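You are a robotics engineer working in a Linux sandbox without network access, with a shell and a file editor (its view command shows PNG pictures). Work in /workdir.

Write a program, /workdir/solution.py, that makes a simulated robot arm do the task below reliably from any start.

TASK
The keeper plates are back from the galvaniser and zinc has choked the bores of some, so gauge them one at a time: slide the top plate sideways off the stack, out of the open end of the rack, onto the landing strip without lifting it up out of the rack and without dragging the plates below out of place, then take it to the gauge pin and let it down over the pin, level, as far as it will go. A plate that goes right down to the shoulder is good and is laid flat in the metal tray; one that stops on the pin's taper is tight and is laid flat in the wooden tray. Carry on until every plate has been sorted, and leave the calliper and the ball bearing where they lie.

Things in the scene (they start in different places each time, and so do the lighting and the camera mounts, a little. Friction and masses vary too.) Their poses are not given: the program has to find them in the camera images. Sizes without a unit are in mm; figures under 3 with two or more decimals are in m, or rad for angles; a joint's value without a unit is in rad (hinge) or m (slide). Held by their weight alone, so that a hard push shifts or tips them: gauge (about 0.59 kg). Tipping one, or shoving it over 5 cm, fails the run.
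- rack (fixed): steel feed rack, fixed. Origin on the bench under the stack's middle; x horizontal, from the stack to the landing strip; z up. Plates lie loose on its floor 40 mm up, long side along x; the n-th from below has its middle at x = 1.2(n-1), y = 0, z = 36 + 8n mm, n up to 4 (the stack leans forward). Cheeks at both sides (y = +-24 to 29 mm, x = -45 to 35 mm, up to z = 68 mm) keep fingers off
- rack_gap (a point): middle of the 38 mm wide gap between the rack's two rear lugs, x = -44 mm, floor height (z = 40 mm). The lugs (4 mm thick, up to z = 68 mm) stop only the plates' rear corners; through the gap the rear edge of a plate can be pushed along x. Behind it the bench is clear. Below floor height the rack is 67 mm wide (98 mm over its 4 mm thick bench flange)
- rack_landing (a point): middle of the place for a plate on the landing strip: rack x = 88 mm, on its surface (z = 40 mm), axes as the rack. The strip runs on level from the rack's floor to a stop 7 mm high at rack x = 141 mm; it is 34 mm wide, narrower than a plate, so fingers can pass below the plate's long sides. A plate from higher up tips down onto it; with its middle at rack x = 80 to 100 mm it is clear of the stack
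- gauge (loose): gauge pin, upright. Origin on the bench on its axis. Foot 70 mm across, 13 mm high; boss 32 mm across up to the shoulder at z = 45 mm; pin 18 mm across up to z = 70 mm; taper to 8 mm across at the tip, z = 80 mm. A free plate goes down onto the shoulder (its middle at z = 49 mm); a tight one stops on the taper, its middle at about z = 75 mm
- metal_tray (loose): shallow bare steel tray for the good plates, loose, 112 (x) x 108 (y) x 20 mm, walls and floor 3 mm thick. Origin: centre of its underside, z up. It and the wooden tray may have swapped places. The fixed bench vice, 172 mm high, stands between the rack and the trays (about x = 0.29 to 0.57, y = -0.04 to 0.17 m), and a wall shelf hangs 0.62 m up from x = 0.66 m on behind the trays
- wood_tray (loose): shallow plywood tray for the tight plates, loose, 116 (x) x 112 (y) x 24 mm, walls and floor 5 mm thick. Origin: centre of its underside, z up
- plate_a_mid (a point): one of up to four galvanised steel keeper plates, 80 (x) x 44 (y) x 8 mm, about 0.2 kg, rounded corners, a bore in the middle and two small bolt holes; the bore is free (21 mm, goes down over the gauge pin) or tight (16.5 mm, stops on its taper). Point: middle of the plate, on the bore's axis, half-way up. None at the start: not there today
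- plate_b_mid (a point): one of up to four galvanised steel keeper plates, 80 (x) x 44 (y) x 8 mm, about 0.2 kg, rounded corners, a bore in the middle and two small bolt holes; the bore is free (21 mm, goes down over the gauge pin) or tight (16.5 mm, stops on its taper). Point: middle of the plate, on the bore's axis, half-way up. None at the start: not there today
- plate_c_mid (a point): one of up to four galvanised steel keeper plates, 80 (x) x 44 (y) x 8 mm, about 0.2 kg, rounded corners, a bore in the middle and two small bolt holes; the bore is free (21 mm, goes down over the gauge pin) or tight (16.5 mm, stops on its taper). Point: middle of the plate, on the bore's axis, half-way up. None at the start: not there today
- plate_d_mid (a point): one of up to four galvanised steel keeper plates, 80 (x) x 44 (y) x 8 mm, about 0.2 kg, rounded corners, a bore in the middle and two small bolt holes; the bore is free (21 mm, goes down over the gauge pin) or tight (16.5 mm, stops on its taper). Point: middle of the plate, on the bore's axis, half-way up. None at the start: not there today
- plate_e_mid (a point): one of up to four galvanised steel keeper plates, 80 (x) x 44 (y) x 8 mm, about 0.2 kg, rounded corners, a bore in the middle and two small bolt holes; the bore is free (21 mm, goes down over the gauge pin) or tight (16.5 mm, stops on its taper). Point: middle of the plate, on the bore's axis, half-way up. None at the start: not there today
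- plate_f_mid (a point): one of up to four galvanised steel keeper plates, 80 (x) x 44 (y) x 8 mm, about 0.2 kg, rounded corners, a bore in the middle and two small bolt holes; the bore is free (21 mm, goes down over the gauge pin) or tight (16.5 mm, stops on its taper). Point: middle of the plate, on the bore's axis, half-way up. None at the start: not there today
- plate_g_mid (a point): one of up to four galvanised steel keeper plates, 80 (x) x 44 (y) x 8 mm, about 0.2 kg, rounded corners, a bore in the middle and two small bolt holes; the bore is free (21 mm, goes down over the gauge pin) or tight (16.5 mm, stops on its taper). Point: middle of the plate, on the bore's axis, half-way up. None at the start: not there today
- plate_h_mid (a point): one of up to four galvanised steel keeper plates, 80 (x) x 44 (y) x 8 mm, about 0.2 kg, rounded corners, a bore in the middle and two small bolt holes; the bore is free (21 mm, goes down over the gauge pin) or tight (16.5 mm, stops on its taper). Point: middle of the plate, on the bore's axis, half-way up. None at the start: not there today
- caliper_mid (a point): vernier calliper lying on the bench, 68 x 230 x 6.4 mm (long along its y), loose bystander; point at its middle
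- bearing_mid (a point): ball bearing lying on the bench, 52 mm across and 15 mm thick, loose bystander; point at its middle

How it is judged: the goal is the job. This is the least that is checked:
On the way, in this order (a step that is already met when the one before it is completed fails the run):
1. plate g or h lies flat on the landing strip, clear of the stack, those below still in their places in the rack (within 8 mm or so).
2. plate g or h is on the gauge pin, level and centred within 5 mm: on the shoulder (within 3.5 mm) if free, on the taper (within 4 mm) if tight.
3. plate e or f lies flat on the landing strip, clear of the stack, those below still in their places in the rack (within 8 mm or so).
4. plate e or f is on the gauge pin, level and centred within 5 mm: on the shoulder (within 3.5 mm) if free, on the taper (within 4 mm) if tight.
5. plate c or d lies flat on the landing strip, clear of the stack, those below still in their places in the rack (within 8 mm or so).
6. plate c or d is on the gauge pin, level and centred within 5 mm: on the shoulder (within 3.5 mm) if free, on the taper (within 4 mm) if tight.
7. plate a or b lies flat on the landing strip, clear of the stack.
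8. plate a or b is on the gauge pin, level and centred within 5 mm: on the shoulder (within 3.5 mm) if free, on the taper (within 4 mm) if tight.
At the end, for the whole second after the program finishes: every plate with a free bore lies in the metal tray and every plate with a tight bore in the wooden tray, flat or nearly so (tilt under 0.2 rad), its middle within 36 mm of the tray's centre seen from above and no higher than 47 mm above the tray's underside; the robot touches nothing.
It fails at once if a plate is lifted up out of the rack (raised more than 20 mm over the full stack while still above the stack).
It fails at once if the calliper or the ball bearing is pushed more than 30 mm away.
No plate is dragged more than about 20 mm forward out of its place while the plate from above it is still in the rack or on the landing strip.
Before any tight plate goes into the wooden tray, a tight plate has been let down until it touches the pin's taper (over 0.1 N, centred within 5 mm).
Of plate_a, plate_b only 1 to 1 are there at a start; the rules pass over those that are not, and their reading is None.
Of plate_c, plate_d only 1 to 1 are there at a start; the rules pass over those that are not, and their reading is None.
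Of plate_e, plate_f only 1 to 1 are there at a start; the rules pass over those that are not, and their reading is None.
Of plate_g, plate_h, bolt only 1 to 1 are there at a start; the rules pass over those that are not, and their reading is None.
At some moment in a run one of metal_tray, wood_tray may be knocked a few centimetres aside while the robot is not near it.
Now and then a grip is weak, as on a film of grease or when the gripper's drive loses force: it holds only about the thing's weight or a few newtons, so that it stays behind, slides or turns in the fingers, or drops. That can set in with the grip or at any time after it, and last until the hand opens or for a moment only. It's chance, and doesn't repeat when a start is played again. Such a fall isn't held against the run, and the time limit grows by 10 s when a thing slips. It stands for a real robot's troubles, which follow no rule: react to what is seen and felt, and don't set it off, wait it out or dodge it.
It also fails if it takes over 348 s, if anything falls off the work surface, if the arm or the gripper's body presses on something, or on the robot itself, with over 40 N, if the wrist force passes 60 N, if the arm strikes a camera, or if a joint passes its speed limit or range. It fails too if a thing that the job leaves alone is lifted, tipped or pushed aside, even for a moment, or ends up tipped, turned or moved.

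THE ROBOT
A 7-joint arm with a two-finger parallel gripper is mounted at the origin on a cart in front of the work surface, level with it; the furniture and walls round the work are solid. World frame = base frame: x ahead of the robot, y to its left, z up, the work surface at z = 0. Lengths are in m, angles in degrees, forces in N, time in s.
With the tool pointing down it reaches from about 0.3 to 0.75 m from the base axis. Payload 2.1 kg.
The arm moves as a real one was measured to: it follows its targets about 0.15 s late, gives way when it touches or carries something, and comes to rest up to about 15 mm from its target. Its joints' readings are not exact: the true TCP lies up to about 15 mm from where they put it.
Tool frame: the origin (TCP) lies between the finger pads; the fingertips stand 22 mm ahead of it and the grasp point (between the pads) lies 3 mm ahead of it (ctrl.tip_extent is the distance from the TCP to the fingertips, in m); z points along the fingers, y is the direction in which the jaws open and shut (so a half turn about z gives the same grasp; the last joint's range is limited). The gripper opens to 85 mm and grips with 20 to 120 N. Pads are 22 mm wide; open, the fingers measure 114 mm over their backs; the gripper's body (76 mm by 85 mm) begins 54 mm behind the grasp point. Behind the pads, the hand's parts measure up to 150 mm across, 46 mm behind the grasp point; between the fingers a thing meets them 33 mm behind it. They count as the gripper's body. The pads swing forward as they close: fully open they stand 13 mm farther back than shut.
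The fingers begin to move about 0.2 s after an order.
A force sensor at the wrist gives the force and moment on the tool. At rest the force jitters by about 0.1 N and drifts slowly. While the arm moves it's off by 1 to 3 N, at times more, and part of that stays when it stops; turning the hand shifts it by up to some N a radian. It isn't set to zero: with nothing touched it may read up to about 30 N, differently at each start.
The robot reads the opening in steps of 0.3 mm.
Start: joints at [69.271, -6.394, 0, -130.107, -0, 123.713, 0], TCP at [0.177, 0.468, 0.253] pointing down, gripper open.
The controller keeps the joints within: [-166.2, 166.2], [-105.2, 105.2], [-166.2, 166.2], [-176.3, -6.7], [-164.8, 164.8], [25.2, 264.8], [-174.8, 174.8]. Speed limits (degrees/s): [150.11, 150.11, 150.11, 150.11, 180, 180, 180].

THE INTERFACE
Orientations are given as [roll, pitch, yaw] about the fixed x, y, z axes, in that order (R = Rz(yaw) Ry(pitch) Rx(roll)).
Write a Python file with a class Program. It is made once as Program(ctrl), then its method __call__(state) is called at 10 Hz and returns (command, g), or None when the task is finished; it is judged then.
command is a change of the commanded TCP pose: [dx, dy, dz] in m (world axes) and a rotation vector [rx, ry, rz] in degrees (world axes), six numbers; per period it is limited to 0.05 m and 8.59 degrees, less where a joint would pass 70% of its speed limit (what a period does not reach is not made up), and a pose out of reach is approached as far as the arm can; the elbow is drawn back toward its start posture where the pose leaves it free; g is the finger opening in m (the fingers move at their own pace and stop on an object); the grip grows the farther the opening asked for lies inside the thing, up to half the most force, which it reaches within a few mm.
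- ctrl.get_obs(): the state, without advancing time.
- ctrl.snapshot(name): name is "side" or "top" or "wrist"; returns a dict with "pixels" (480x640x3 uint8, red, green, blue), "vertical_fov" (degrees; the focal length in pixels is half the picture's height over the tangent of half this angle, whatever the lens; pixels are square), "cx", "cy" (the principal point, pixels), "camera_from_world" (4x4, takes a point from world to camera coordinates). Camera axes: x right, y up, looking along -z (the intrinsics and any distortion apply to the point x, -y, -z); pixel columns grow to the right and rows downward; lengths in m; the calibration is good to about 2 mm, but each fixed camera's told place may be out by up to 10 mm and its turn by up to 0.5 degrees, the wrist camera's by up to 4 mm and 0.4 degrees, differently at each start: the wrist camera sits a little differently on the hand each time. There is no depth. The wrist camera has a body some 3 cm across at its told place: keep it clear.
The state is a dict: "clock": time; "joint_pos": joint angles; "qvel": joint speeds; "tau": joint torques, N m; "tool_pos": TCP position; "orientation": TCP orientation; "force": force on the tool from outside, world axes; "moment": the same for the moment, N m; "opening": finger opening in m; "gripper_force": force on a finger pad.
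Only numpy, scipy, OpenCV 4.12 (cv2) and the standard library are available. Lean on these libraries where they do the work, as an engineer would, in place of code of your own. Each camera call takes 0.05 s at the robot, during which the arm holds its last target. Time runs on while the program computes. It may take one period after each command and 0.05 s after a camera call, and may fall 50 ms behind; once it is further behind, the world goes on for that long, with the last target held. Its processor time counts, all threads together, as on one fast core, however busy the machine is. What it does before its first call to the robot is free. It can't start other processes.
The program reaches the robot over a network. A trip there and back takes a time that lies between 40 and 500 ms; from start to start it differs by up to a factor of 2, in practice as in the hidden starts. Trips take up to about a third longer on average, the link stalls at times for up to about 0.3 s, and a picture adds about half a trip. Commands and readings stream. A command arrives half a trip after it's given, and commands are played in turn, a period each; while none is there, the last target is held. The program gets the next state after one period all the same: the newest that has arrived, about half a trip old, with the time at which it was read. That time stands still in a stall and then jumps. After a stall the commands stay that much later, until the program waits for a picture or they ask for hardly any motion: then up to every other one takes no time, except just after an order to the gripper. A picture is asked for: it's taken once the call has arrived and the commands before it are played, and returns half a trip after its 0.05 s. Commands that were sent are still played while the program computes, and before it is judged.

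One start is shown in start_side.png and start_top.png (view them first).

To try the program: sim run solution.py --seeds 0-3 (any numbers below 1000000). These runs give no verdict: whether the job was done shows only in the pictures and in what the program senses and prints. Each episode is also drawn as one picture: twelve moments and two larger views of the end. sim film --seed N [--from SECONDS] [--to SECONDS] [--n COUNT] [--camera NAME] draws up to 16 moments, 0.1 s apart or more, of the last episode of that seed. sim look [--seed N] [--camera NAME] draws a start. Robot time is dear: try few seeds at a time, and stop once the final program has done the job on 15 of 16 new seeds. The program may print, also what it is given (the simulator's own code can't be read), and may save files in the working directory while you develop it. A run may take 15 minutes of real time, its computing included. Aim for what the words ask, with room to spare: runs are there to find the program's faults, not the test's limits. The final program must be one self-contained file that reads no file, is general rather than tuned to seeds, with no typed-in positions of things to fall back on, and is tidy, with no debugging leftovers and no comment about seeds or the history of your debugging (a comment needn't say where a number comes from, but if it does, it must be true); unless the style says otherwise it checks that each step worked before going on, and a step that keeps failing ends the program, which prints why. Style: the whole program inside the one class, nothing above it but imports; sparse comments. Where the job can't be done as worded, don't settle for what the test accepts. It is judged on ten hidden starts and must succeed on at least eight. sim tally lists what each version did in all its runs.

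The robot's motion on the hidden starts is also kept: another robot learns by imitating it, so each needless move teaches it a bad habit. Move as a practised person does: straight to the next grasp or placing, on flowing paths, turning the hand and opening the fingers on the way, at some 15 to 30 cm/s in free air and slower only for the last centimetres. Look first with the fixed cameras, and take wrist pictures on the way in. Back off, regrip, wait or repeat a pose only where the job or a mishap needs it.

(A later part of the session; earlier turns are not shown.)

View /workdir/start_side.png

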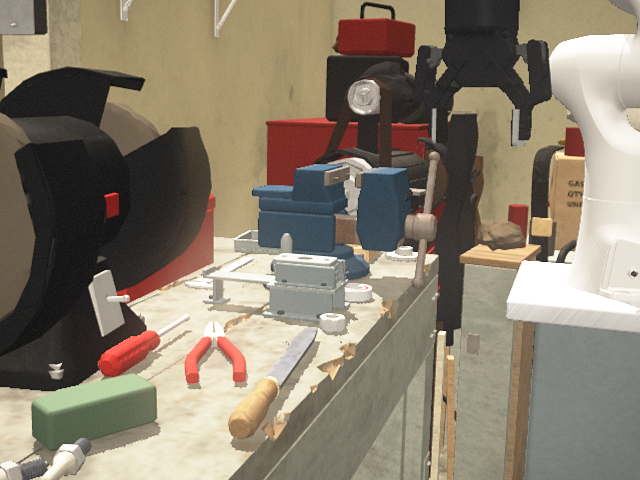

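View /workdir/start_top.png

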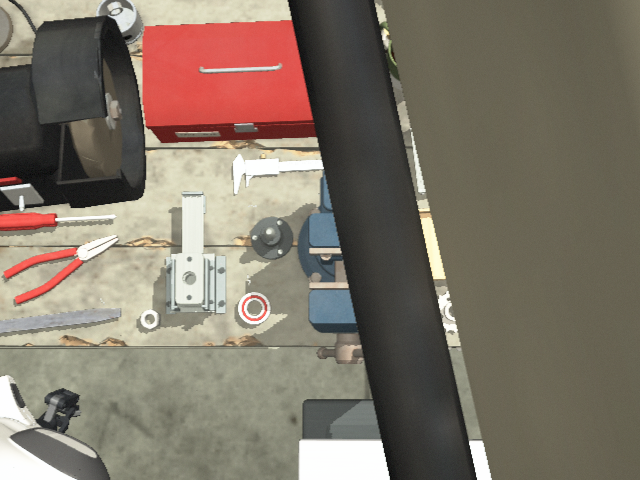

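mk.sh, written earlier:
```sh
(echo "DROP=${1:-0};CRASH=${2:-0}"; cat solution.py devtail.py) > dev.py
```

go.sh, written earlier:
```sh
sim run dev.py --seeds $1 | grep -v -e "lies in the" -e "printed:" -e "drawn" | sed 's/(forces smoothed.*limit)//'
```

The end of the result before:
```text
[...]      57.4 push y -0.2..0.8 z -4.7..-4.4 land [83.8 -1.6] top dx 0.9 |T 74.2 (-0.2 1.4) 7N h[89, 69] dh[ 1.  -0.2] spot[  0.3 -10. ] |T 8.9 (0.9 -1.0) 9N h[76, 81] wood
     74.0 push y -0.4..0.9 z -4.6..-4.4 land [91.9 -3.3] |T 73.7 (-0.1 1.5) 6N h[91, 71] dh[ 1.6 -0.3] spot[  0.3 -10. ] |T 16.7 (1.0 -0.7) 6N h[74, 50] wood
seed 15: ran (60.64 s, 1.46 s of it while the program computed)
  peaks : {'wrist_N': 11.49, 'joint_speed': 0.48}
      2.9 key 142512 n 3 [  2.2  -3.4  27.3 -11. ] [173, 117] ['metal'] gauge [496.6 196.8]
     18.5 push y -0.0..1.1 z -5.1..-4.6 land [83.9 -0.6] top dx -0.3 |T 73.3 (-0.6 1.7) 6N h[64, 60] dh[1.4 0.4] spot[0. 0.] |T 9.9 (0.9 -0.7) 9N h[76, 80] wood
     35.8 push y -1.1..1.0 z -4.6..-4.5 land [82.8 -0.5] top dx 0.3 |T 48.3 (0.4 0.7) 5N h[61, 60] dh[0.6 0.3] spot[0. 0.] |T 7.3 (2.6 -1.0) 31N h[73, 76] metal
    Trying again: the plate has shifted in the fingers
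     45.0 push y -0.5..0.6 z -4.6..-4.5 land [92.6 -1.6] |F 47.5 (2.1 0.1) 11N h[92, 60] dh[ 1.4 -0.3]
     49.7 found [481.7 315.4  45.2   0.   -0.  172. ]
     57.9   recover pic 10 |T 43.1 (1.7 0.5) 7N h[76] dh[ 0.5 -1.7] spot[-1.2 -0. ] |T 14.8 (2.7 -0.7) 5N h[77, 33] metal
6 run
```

```bash
cd /workdir; python3 - <<'E'
from ed import *
sub("    def let_down","    def release",'''    def let_down(self, *legs):
        """Follow legs that end a little below where the plate should come to rest; True if it is stopped."""
        track = []

        def feel():
            track.append((self.state["clock"], self.measured()[2], self.state["force"][2]))
            times, heights, forces = np.transpose(track)
            aloft = forces[heights > heights.max() - .004][-4:]
            earlier = heights[times < times[-1] - .15]
            return SimpleNamespace(support=forces[-2:].min() - np.median(aloft), lag=heights[-1] - self.planned()[2],
                                   still=len(earlier) > 0 and earlier[-1] - heights[-1] < .0006)

        def at_rest():
            now = feel()
            return now.still and (now.support > 2.5 or now.lag < .002)

        yield from self.move(*legs, until=lambda: feel().support > 8)
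        yield from self.wait(at_rest, 1.5)
        now = feel()
        return now.lag > .003 or now.support > 5

''')
rep("if not (kept and stopped and self.firm()):","if not (kept and self.firm()):")
rep("np.linalg.norm(change[:3]) < .005 and","abs(change[0]) < .005 and abs(change[2]) < .0035 and")
save()
E
cat > ends.py <<'E'
import pickle,sys,cv2,numpy as np
out=[]
for k in sys.argv[1:]:
    L,P=pickle.load(open('log/r_%s.pkl'%k,'rb'))
    a=P[-1]['shot']['pixels'][40:400,170:490,::-1].copy();b=cv2.resize(P[-2]['shot']['pixels'][90:370,150:530,::-1],(488,360))
    im=np.hstack([a,b]);cv2.putText(im,k,(5,20),0,.7,(0,255,255),2);out.append(im)
while len(out)%2: out.append(out[0]*0)
cv2.imwrite('m.png',np.vstack([np.hstack(out[i:i+2]) for i in range(0,len(out),2)]))
E
python3 ends.py 124813 127133 116409 150945 149060 142512
```

View /workdir/m.png

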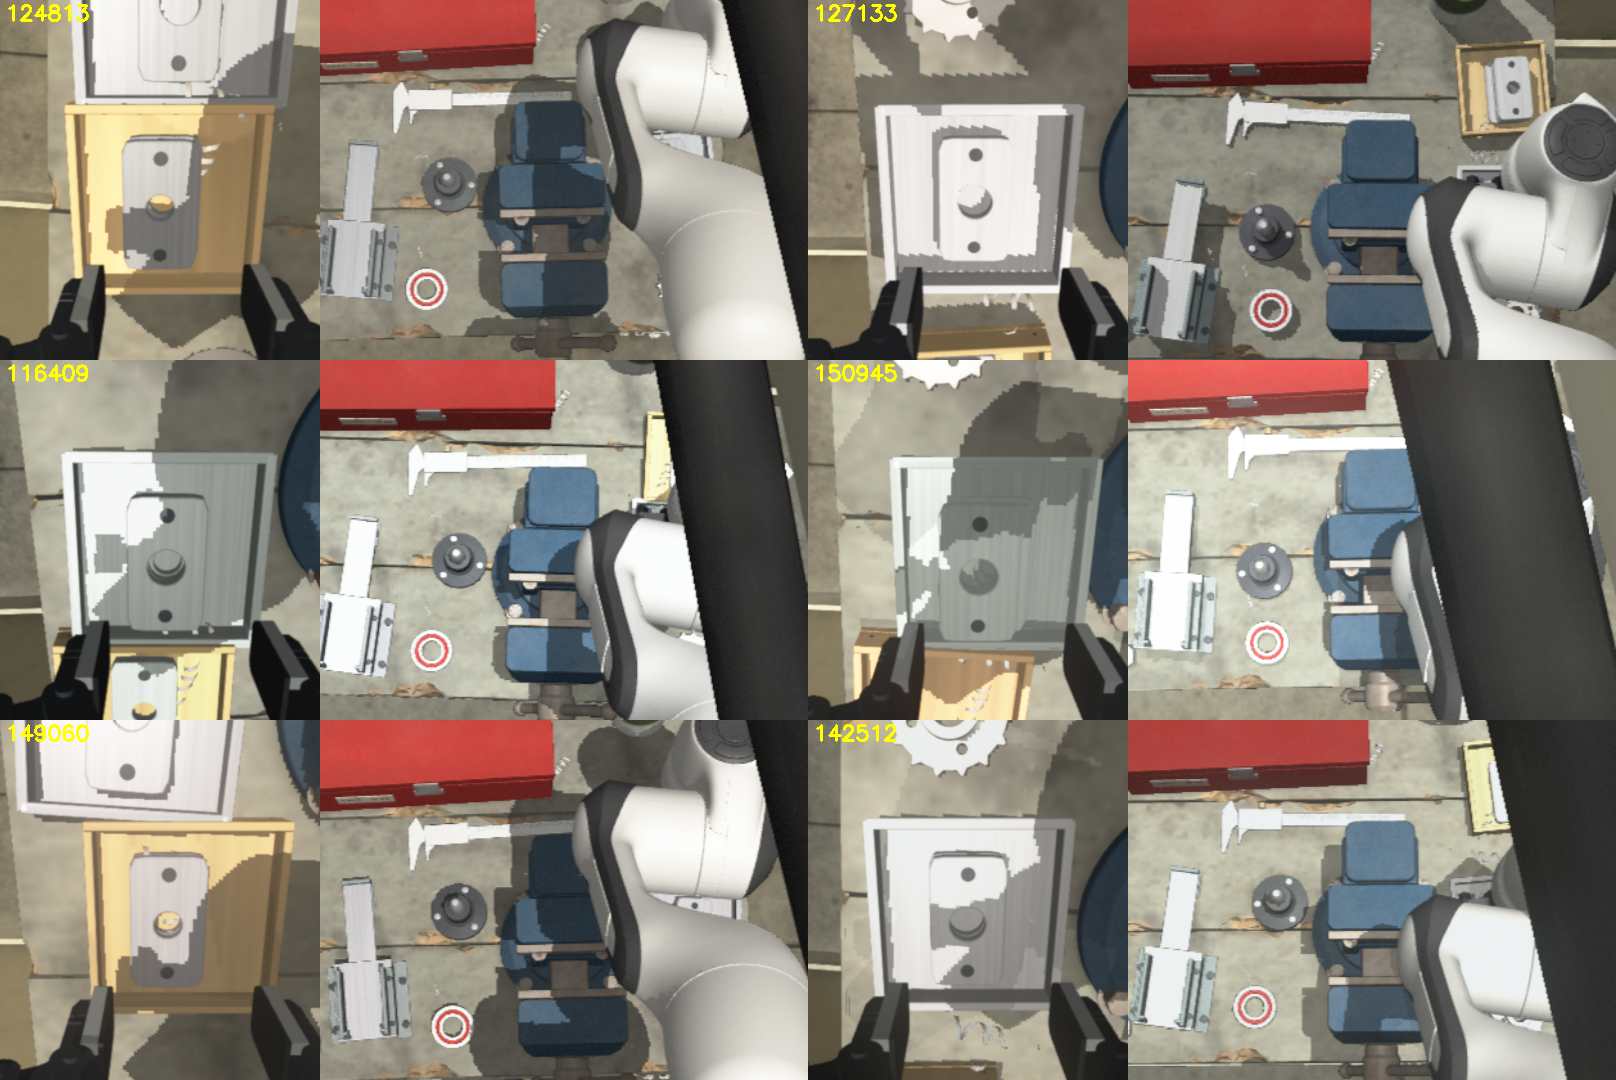

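```bash
cd /workdir; python3 - <<'E'
import pickle
L,P=pickle.load(open('log/r_150945.pkl','rb'))
print([(i,round(p['st']['clock'],1),(p['st']['tool_pos']*1e3).round().tolist()) for i,p in enumerate(P)][9:15])
E
python3 show.py 150945 4 5 9 11 12 13
```

View /workdir/m.png

```text
[(9, 44.7, [496.0, -77.0, 165.0]), (10, 53.8, [486.0, 323.0, 112.0]), (11, 62.0, [496.0, -77.0, 165.0]), (12, 63.6, [522.0, 25.0, 220.0]), (13, 65.2, [498.0, -64.0, 166.0]), (14, 74.3, [486.0, 324.0, 112.0])]
```

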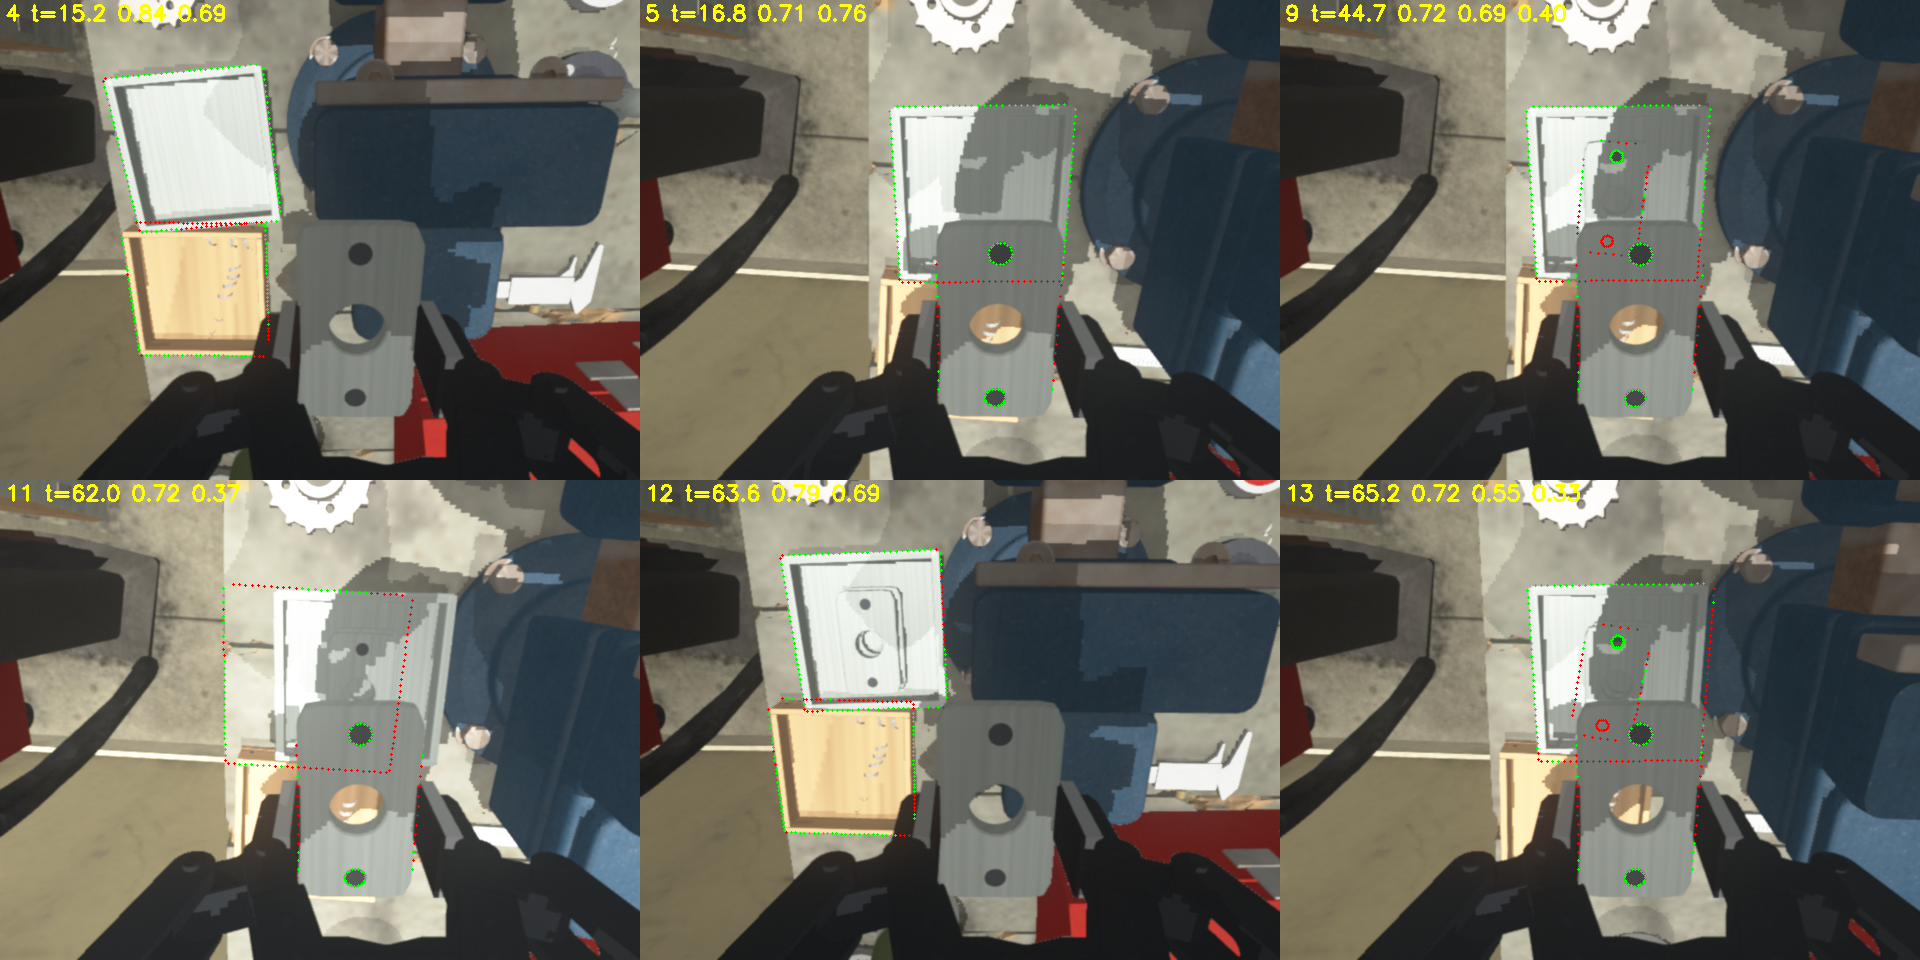

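```bash
cd /workdir; python3 - <<'E'
from ed import *
rep('''        yellowness = (warm - blue) / (warm + blue + 10)
''','''        yellowness = (warm - blue) / (warm + blue + 10)
        yellowness = np.where(yellowness < -.15, .1, yellowness)  # the blue vice counts as bench
''')
rep('''            edges.append(self.line((*a, z), (*b, z), sign, self.YELLOWNESS, 4))
''','''            edges.append(self.line((*a, z), (*b, z), sign, self.YELLOWNESS, 4))
            edges.append(self.line((*np.sign(a) * [53, 51], height), (*np.sign(b) * [53, 51], height), step=8))
''')
rep("fit = self.find_plate(view, known[top], .035, range(-12, 13, 6))","fit = self.find_plate(view, known[top], .035, (0,), .02)")
rep("if self.holes_seen(fit).max() > .6 and fit.hits.mean() > .35:","if self.holes_seen(fit).max() > .6:")
rep("def find_plate(self, view, around, span, turns):","def find_plate(self, view, around, span, turns, turn_sigma=.2):")
rep("(.01, .01, .002, .01, .01, .2))","(.01, .01, .002, .01, .01, turn_sigma))")
save()
E
cat > t_tray.py <<'E'
from t_off import *
rs=np.random.RandomState(0);good=[];bad=[];top=[]
for f in sorted(glob.glob('log/r_*')+glob.glob('old/r_*')):
    g,P,view=load(f);loc=g.locate;H=[]
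    def l2(*a,**k):
        r=loc(*a,**k);H.append(r.hits.mean());return r
    g.locate=l2
    g.find_trays(view(0),0);top.append(np.round(H,2).tolist())
    for i in range(3,len(P)):
        st=P[i]['st']
        if P[i]['name']!='wrist' or st['tool_pos'][1]>.06 or not .04<st['opening']<.045: continue
        v=view(i)
        if st['tool_pos'][1]>0:
            r=g.find_trays(v,0);print(f[4:],i,'crest',[(t*S)[[0,1,5]] for t in r.values()],np.array(H[-2:])*100);continue
        h=g.measured();res={}
        for kind in g.TRAYS:
            t=g.find_tray(v,kind,g.beside(h,-.015),.03,0);res[kind]=(H[-1],t)
        kind=max(res,key=lambda k:res[k][0]);good.append(res[kind][0]);ref=res[kind][1]
        for k in range(3):
            t=g.find_tray(v,kind,ref+np.r_[rs.uniform(-.045,.045,2),0,0,0,rs.uniform(-.2,.2)],.07,0)
            if g.apart(t,ref)>.003: print(f,i,'MISS',H[-1],(t-ref)*S)
        for d in ((.09,0),(0,-.085),(0,.085),(-.09,0)):
            t=g.find_tray(v,kind,ref+np.r_[d,0,0,0,0],.06,0)
            if g.apart(t,ref)>.008: bad.append(H[-1])
print('good',np.sort(good)[:10]*100,len(good),'bad',np.sort(bad)[-10:]*100);print(top)
E
OMP_NUM_THREADS=1 python3 t_tray.py
```

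```text
r_116409.pkl 10 crest [array([493.5, -72.8,  -2.9]), array([606.5, -89.6,  -3. ])] [81.7 65.2]
r_142512.pkl 4 crest [array([463. , -76.1,   4.4]), array([606.1, -77. ,   5.1])] [72.6 72. ]
r_150945.pkl 4 crest [array([479.9, -75. ,   3.9]), array([597.9, -85.3,  -1.8])] [77.4 70.1]
r_150945.pkl 12 crest [array([482.4, -59. ,   2.2]), array([597.1, -84.9,  -1.6])] [78.7 72. ]
r_107114.pkl 5 crest [array([593. , -77.2,   4.5]), array([468.7, -91.4,   3.7])] [62.8 94.5]
old/r_107114.pkl 6 MISS 0.6463414634146342 [-7.1 -0.6  0.   0.   0.  -0.1]
old/r_107114.pkl 6 MISS 0.6463414634146342 [-7.1 -0.6  0.   0.   0.  -0.1]
good [52.4 53.7 54.9 57.9 62.2 64.  64.  65.2 65.9 65.9] 51 bad [44.5 45.1 45.7 45.7 47.  47.6 50.6 51.2 53.  54.3]
[[0.62, 0.35], [0.87, 0.85], [0.91, 0.9], [0.59, 0.48], [0.87, 0.9], [0.34, 0.18], [0.25, 0.35], [0.89, 0.9], [0.85, 0.87], [0.57, 0.6], [0.73, 0.91], [0.9, 0.82], [0.9, 0.84], [0.93, 0.92], [0.85, 0.93]]
```

```bash
cd /workdir; cat > t_tray2.py <<'E'
from t_off import *
out=[]
for f in sorted(glob.glob('log/r_*')+glob.glob('old/r_*')):
    g,P,view=load(f);loc=g.locate;H=[]
    def l2(v,o,*a,**k):
        r=loc(v,o,*a,**k);H.append((r.hits.mean(),g.project(v,g.camera_from_world(v)@g.matrix(r.x),o[:,:3]),r.hits));return r
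    g.locate=l2
    for i in range(3,len(P)):
        st=P[i]['st']
        if P[i]['name']!='wrist' or st['tool_pos'][1]>0 or not .04<st['opening']<.045: continue
        v=view(i);h=g.measured()
        for kind in g.TRAYS: g.find_tray(v,kind,g.beside(h,-.015),.03,0)
        b=max(H[-2:],key=lambda x:x[0])
        if b[0]<.6 or ('107114' in f and i==6):
            im=cv2.resize(P[i]['shot']['pixels'][60:320,220:470,::-1],None,fx=1.5,fy=1.5)
            for u,k in zip(b[1],b[2]): cv2.circle(im,tuple(np.round((u-[220,60])*1.5).astype(int).tolist()),1,(0,255,0) if k else (0,0,255),-1)
            out.append(im);print(f,i,b[0])
cv2.imwrite('m.png',np.hstack(out))
E
OMP_NUM_THREADS=1 python3 t_tray2.py
```

View /workdir/m.png

```text
log/r_124813.pkl 10 0.5487804878048781
log/r_150945.pkl 11 0.5792682926829268
log/r_150945.pkl 13 0.5365853658536586
log/r_150945.pkl 17 0.524390243902439
old/r_107114.pkl 6 0.75
```

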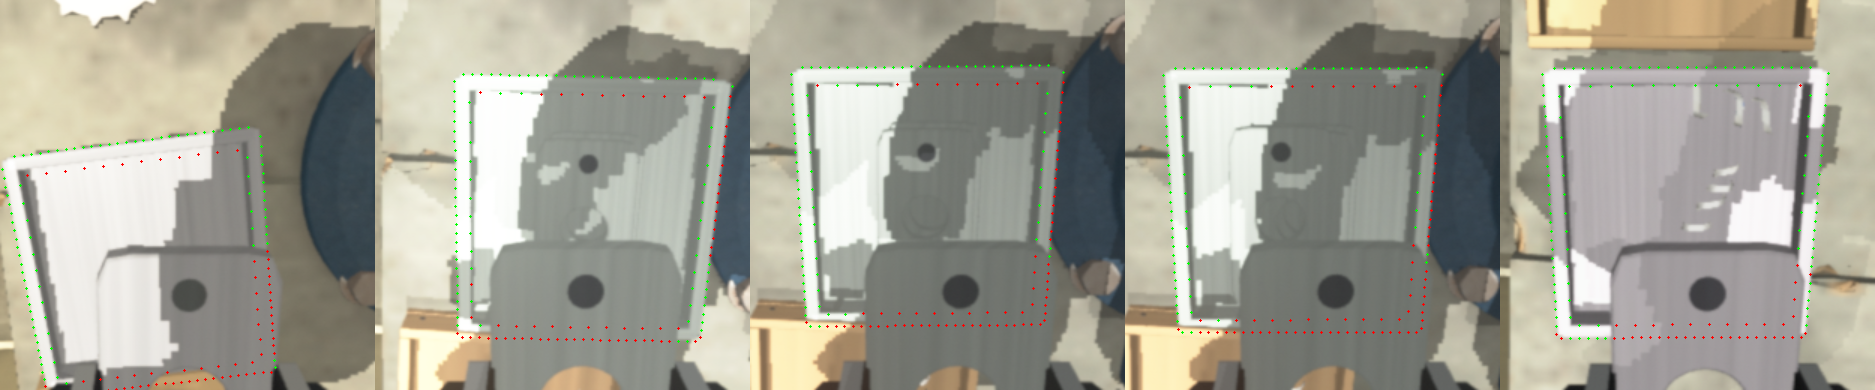

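```bash
cd /workdir; python3 - <<'E'
from ed import *
rep('''    def find_tray(self, view, kind, around, span, needed):
''','''    def find_tray(self, view, kind, expected, span, needed=.45):
        around = expected
''')
rep("        return self.beside(fit.x) if fit.hits.mean() > needed else None\n","        needed += .1 * (self.apart(fit.x, expected) > .012)\n        return self.beside(fit.x) if fit.hits.mean() > needed else None\n")
rep("self.find_trays(view, .6)","self.find_trays(view, .5)")
rep('self.find_trays(self.look("wrist"), .4)','self.find_trays(self.look("wrist"), .43)')
rep("self.trays[kind], .07, .4)","self.trays[kind], .07)")
rep("tray, .06, .5)","tray, .06)")
rep("self.beside(self.trays[kind], .015, z=.165)","self.beside(self.trays[kind], .02, z=.165)")
save()
s=open('devtail.py').read()
s=s.replace("        if r is None:\n","        if r is not None and DROP and getattr(s,'t0',None) and CRASH and s.held is not None and s.t0<=len(s.L) and not s.reg: r=(r[0],[.0432,.0436,.0439,.0434][s.stacked])\n        if r is None:\n",1)
s=s.replace("if r is not None and DROP and getattr(s,'t0',None) and s.t0<=","if r is not None and DROP and not CRASH and getattr(s,'t0',None) and s.t0<=").replace("            if len(s.L)%100==0 and CRASH: s.dump()\n","")
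s=s.replace("        if DROP and s.t0 is None:","        s.reg=s.t0 is not None\n        if DROP and s.t0 is None:")
s=s.replace("        s.goal=np.array(goal);","        if CRASH and len(s.P)==3: goal=np.array(goal)+[0,0,.006,0,0,0]\n        s.goal=np.array(goal);")
open('devtail.py','w').write(s)
E
mv log/r_* old/; sh mk.sh "[6.6,4.0,2.0,0.9]"; sh go.sh 16; sh mk.sh "[1.7,1.7,1.7,1.7]" 1; sh go.sh 17
```

```text
seed 16: ran (14.96 s, 1.06 s of it while the program computed)
  peaks : {'wrist_N': 6.08, 'joint_speed': 0.27}
      3.2 key 129124 n 4 [ 2.4 -2.9 32.7 -5.4] [132, 180] ['metal', 'wood'] gauge [502.1 197. ]
    Trying again: the plate slipped out of the fingers
     11.0 push y -0.1..1.2 z -4.9..-4.7 land [95.9 -1.5] top dx 0.7
     12.8 found [499.5 262.7   4.5   0.    0.  -18.9]
    Stopped: the fallen plate lies where the hand cannot get at it
1 run
seed 17: ran (93.87 s, 1.95 s of it while the program computed)
  peaks : {'wrist_N': 12.24, 'joint_speed': 0.44}
      3.0 key 146879 n 4 [ 2.3 -2.8 21.5 -6.2] [107, 169] ['metal', 'wood'] gauge [458.1 204.2]
    Pushing again: no plate lies flat on the landing strip
     22.5 push y -0.8..1.0 z -5.2..1.6 land [82.7 -1.6] top dx 0.1 |T 47.7 (-0.0 1.0) 5N h[66, 70] dh[1.1 1.2] spot[0. 0.] |T 7.7 (1.7 -1.1) 11N h[91, 75] metal
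    Trying again: the plate has shifted in the fingers
     34.1 push y 0.1..0.8 z -4.5..-4.4 land [83.8 -1.1] top dx 0.4 |T 47.6 (0.0 0.9) 4N h[60, 69]
     40.2 found [490.9 311.   44.4   0.    0.  176.9]
     48.9   recover pic 7 |T 42.4 (1.6 0.1) 6N h[60, 69] dh[ 1.2 -0.1] spot[ 2.3 -0.4] |T 15.1 (2.5 -1.1) 6N h[70, 55] metal
    Trying again: the plate has shifted in the fingers
     60.5 push y -0.4..0.9 z -4.5..-4.3 land [82.6 -1.5] top dx 0.2 |T 48.1 (-0.0 0.9) 9N h[61, 68]
     66.6 found [490.9 311.2  44.5   0.    0.  177.2]
     74.5   recover pic 10 |T 43.1 (1.6 0.2) 5N h[61, 68] dh[ 0.4 -0.6] spot[ 3.9 -1.7] |T 23.3 (1.9 -1.1) 9N h[70, 44] metal
     91.0 push y -0.5..0.9 z -4.5..-4.4 land [92.1 -2.3] |T 73.4 (-1.2 1.3) 7N h[82, 67] dh[0.8 1.3] spot[-0.  -1.1] |T 11.2 (1.0 -1.1) 5N h[98, 74] wood
1 run
```

```bash
cd /workdir; python3 - <<'E'
from ed import *
rep("    GRIP, NARROW, WIDE = .032, .053, .062\n    PLATE_WEIGHT = 2.2\n","    OPEN, WIDE = .085, .062\n    WIDTH, LENGTH, PLATE_WEIGHT = .044, .08, 2.2\n")
rep("        self.opening = .085\n","        self.opening, self.span = self.OPEN, self.WIDTH\n")
sub("    def release(","    # ---- outlines",'''    def release(self):
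        self.held, self.opening = None, self.clear_of(self.span)
        eased = self.planned()
        eased[2] = self.measured()[2]
        yield from self.move((eased, self.SLOW), blend=.2)
        if not (yield from self.wait(lambda: self.state["opening"] > self.opening - .003, 2)):
            raise RuntimeError("the fingers do not open")

    def clear_of(self, span):
        return min(span + .009, self.OPEN)

    def holding(self):
        return -.005 < self.state["opening"] - self.span < .004

    def firm(self):
        return self.holding() and self.state["gripper_force"] > 15

''')
sub("    def grasp(self","    def gauge_plate",'''    def grasp(self, plate, along, span):
        """Hand pose for a grip across the plate's y axis, with the fingertips flush with its underside."""
        underside = plate[2] - .004 - along * np.sin(plate[4]) - span / 2 * abs(np.sin(plate[3]))
        return self.beside(plate, along, z=max(underside, .0005) + self.tip(span))

    def pick(self, plate, along, span, speed):
        grasp, self.last_seen, self.span = self.grasp(plate, along, span), plate, span
        legs = [(self.beside(grasp, z=grasp[2] + .015), speed)]
        if span == self.LENGTH:
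            # The open fingers barely clear the ends: take out the arm's remaining error first.
            yield from self.move(legs.pop())
            yield from self.wait(lambda: False, .8)
            grasp[:2] += (self.planned() - self.measured())[:2]
        yield from self.move(*legs, (grasp, min(speed, self.SLOW)), blend=.4)
        self.opening = span - .012
        if not (yield from self.wait(self.firm, 2)):
            raise self.Mishap("the fingers have no firm hold of the plate")
        self.held = np.r_[self.within(self.measured(), plate[:3]) * [1, 0, 1], 0, plate[4], 0]

''')
rep("self.pick(plate, self.BRISK)","self.pick(plate, 0, self.WIDTH, self.BRISK)")
rep("self.held[2] + self.tip(.044) - .004","self.held[2] + self.tip(self.WIDTH) - .004")
rep("self.release(self.NARROW)","self.release()")
rep("self.release(max(self.opening, self.NARROW))","self.release()")
rep("place = self.beside(self.rack(), .092)","place = self.beside(self.rack(), .094)")
sub("    def overlap(self",None,'''    def overlap(self, plate, along, span):
        """How deep the fingers, knuckles, body or camera would reach into a fixture in this grip."""
        grasp, pad = self.grasp(plate, along, span), self.clear_of(span) / 2
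        across = [(pad, 0), (pad + .007, 0), (pad + .0145, 0), (.05 + pad / 4, .048), (.063 + pad / 4, .06)]
        parts = [(x, s * y, z) for x in (-.012, 0, .012) for s in (1, -1) for y, z in across]
        parts += [(.044 * np.cos(a), .044 * np.sin(a), self.tip(span) + .049) for a in np.arange(12) * np.pi / 6]
        parts += [(x, y, self.tip(span) + .103) for x in (-.1, -.068) for y in (-.028, .004)]
        points = np.array(parts) @ self.matrix(grasp)[:3, :3].T + grasp[:3] - [0, 0, self.tip(span)]
        return max(0, (self.relief(points) - points[:, 2]).max())

    def best_grip(self, plate):
        """By the sides or else the ends, as near the middle as there is room for the hand."""
        grips = []
        for quarter, span in enumerate((self.WIDTH, self.LENGTH) * 2):
            frame = self.pose(self.matrix(plate) @ self.matrix([0, 0, 0, 0, 0, quarter * np.pi / 2]))
            if abs(frame[5] - np.arctan2(plate[1], plate[0])) < 2.7 and abs(frame[5]) < 3:
                shifts = (0, -.013, .013, -.026, .026) if span == self.WIDTH else (0, -.011, .011)
                grips += [(frame, along, span) for along in shifts]
        grip = min(grips, key=lambda g: self.overlap(*g) + .1 * (abs(g[1]) + g[2]) + .001 * abs(g[0][5]))
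        if self.overlap(*grip) > .012:
            raise RuntimeError("the fallen plate lies where the hand cannot get at it")
        return grip

    def pick_again(self, plate):
        for first_look in (True, False):
            frame, along, span = self.best_grip(plate)
            above = self.beside(frame, along, z=max(plate[2] + .06, .125))
            self.opening = self.clear_of(span)
            if np.linalg.norm((above - self.planned()) * [1, 1, .5, 0, 0, .05]) < .025:
                break
            yield from self.move(*self.route(above))
            if first_look:
                fit = self.fit_loose(self.look("wrist"), plate)
                plate = fit.x if self.holes_seen(fit).min() > .45 and fit.hits.mean() > .6 else plate
        on_strip = self.apart(plate, self.beside(self.rack(), .09)) < .015 and plate[2] > .04
        yield from self.pick(frame, along, span, .1 if on_strip else self.SLOW)
        if along or span != self.WIDTH or abs(frame[4]) > .1:
            raise self.Mishap("the plate needs a better hold")
''')
save()
s=open('devtail.py').read()
s=s.replace("r=(r[0],.05)","r=(r[0],.049)")
open('devtail.py','w').write(s)
E
sh mk.sh "[6.6,4.0,2.0,0.9]"; sh go.sh 16;  sh mk.sh "[3.7,5.0,1.2,0.8]"; sh go.sh 18
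```

```text
seed 16: ran (110.03 s, 3.1 s of it while the program computed)
  peaks : {'wrist_N': 16.26, 'joint_speed': 0.47}
      3.2 key 129124 n 4 [ 2.4 -2.9 32.7 -5.4] [132, 180] ['metal', 'wood'] gauge [502.1 197. ]
    Trying again: the plate slipped out of the fingers
     11.0 push y -0.1..1.2 z -4.9..-4.7 land [95.6 -1.5] top dx 0.7
     12.8 found [498.8 262.9   4.5   0.    0.  -19.5]
    Trying again: the plate needs a better hold
     20.5   recover pic 4
     26.8 found [481.  318.3  44.7  -0.   -0.  -93.7]
     41.5   recover pic 6 |T 43.8 (1.7 1.2) 5N h[83, 87] dh[ 0.5 -0.3] |T 74.7 (0.0 0.1) 7N h[76, 67] dh[-0.2  0.3] spot[0. 0.] |T 10.0 (1.2 -0.8) 4N h[76, 73] wood
    Trying again: the plate slipped out of the fingers
     52.6 push y -0.5..1.5 z -4.5..-4.4 land [84.2 -1.3] top dx 0.5
     54.2 found [501.2 196.6  74.5  -0.   -0.  120.8]
     65.3   recover pic 11 dh[ 0.8 -0.9] |T 73.7 (0.4 -0.7) 6N h[76, 63] dh[-0.3  0.4] spot[-0.1  0. ] |T 18.9 (1.1 -1.0) 4N h[69, 19] wood
    Trying again: the plate slipped out of the fingers
     78.5 push y -0.7..1.2 z -4.7..-4.4 land [83.3 -1.9] top dx 0.0 |T 48.2 (0.9 0.5) 3N h[48, 70]
     80.1 found [500.9 197.6  49.3   0.    0.  -61.5]
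     89.1   recover pic 15 dh[0.7 0.3] spot[0. 0.] |T 8.2 (3.6 -0.9) 3N h[85, 72] metal
    Trying again: the plate slipped out of the fingers
    105.3 push y -0.4..0.7 z -4.5..-4.3 land [92.6 -3. ] |T 49.4 (0.9 0.1) 4N h[87, 68] dh[ 0.7 -0. ] spot[-0.2 -0. ]
    107.1 found [466.7 -74.3  15.2   0.    0.   -0.3]
    107.1   recover pic 20 metal
1 run
seed 18: ran (17.09 s, 1.13 s of it while the program computed)
  peaks : {'wrist_N': 6.55, 'joint_speed': 0.24}
      4.5 key 151011 n 3 [ 3.4 -3.3 29.2 -3.7] [196, 124] [] gauge [537.7 211.3]
    Trying again: the plate slipped out of the fingers
     13.1 push y -0.2..2.1 z -5.0..-4.7 land [83.7 -1.4] top dx 0.5
     14.9 found [473.9 197.7   4.8   0.   -0.   89.3]
    Stopped: the fallen plate lies where the hand cannot get at it
1 run
```

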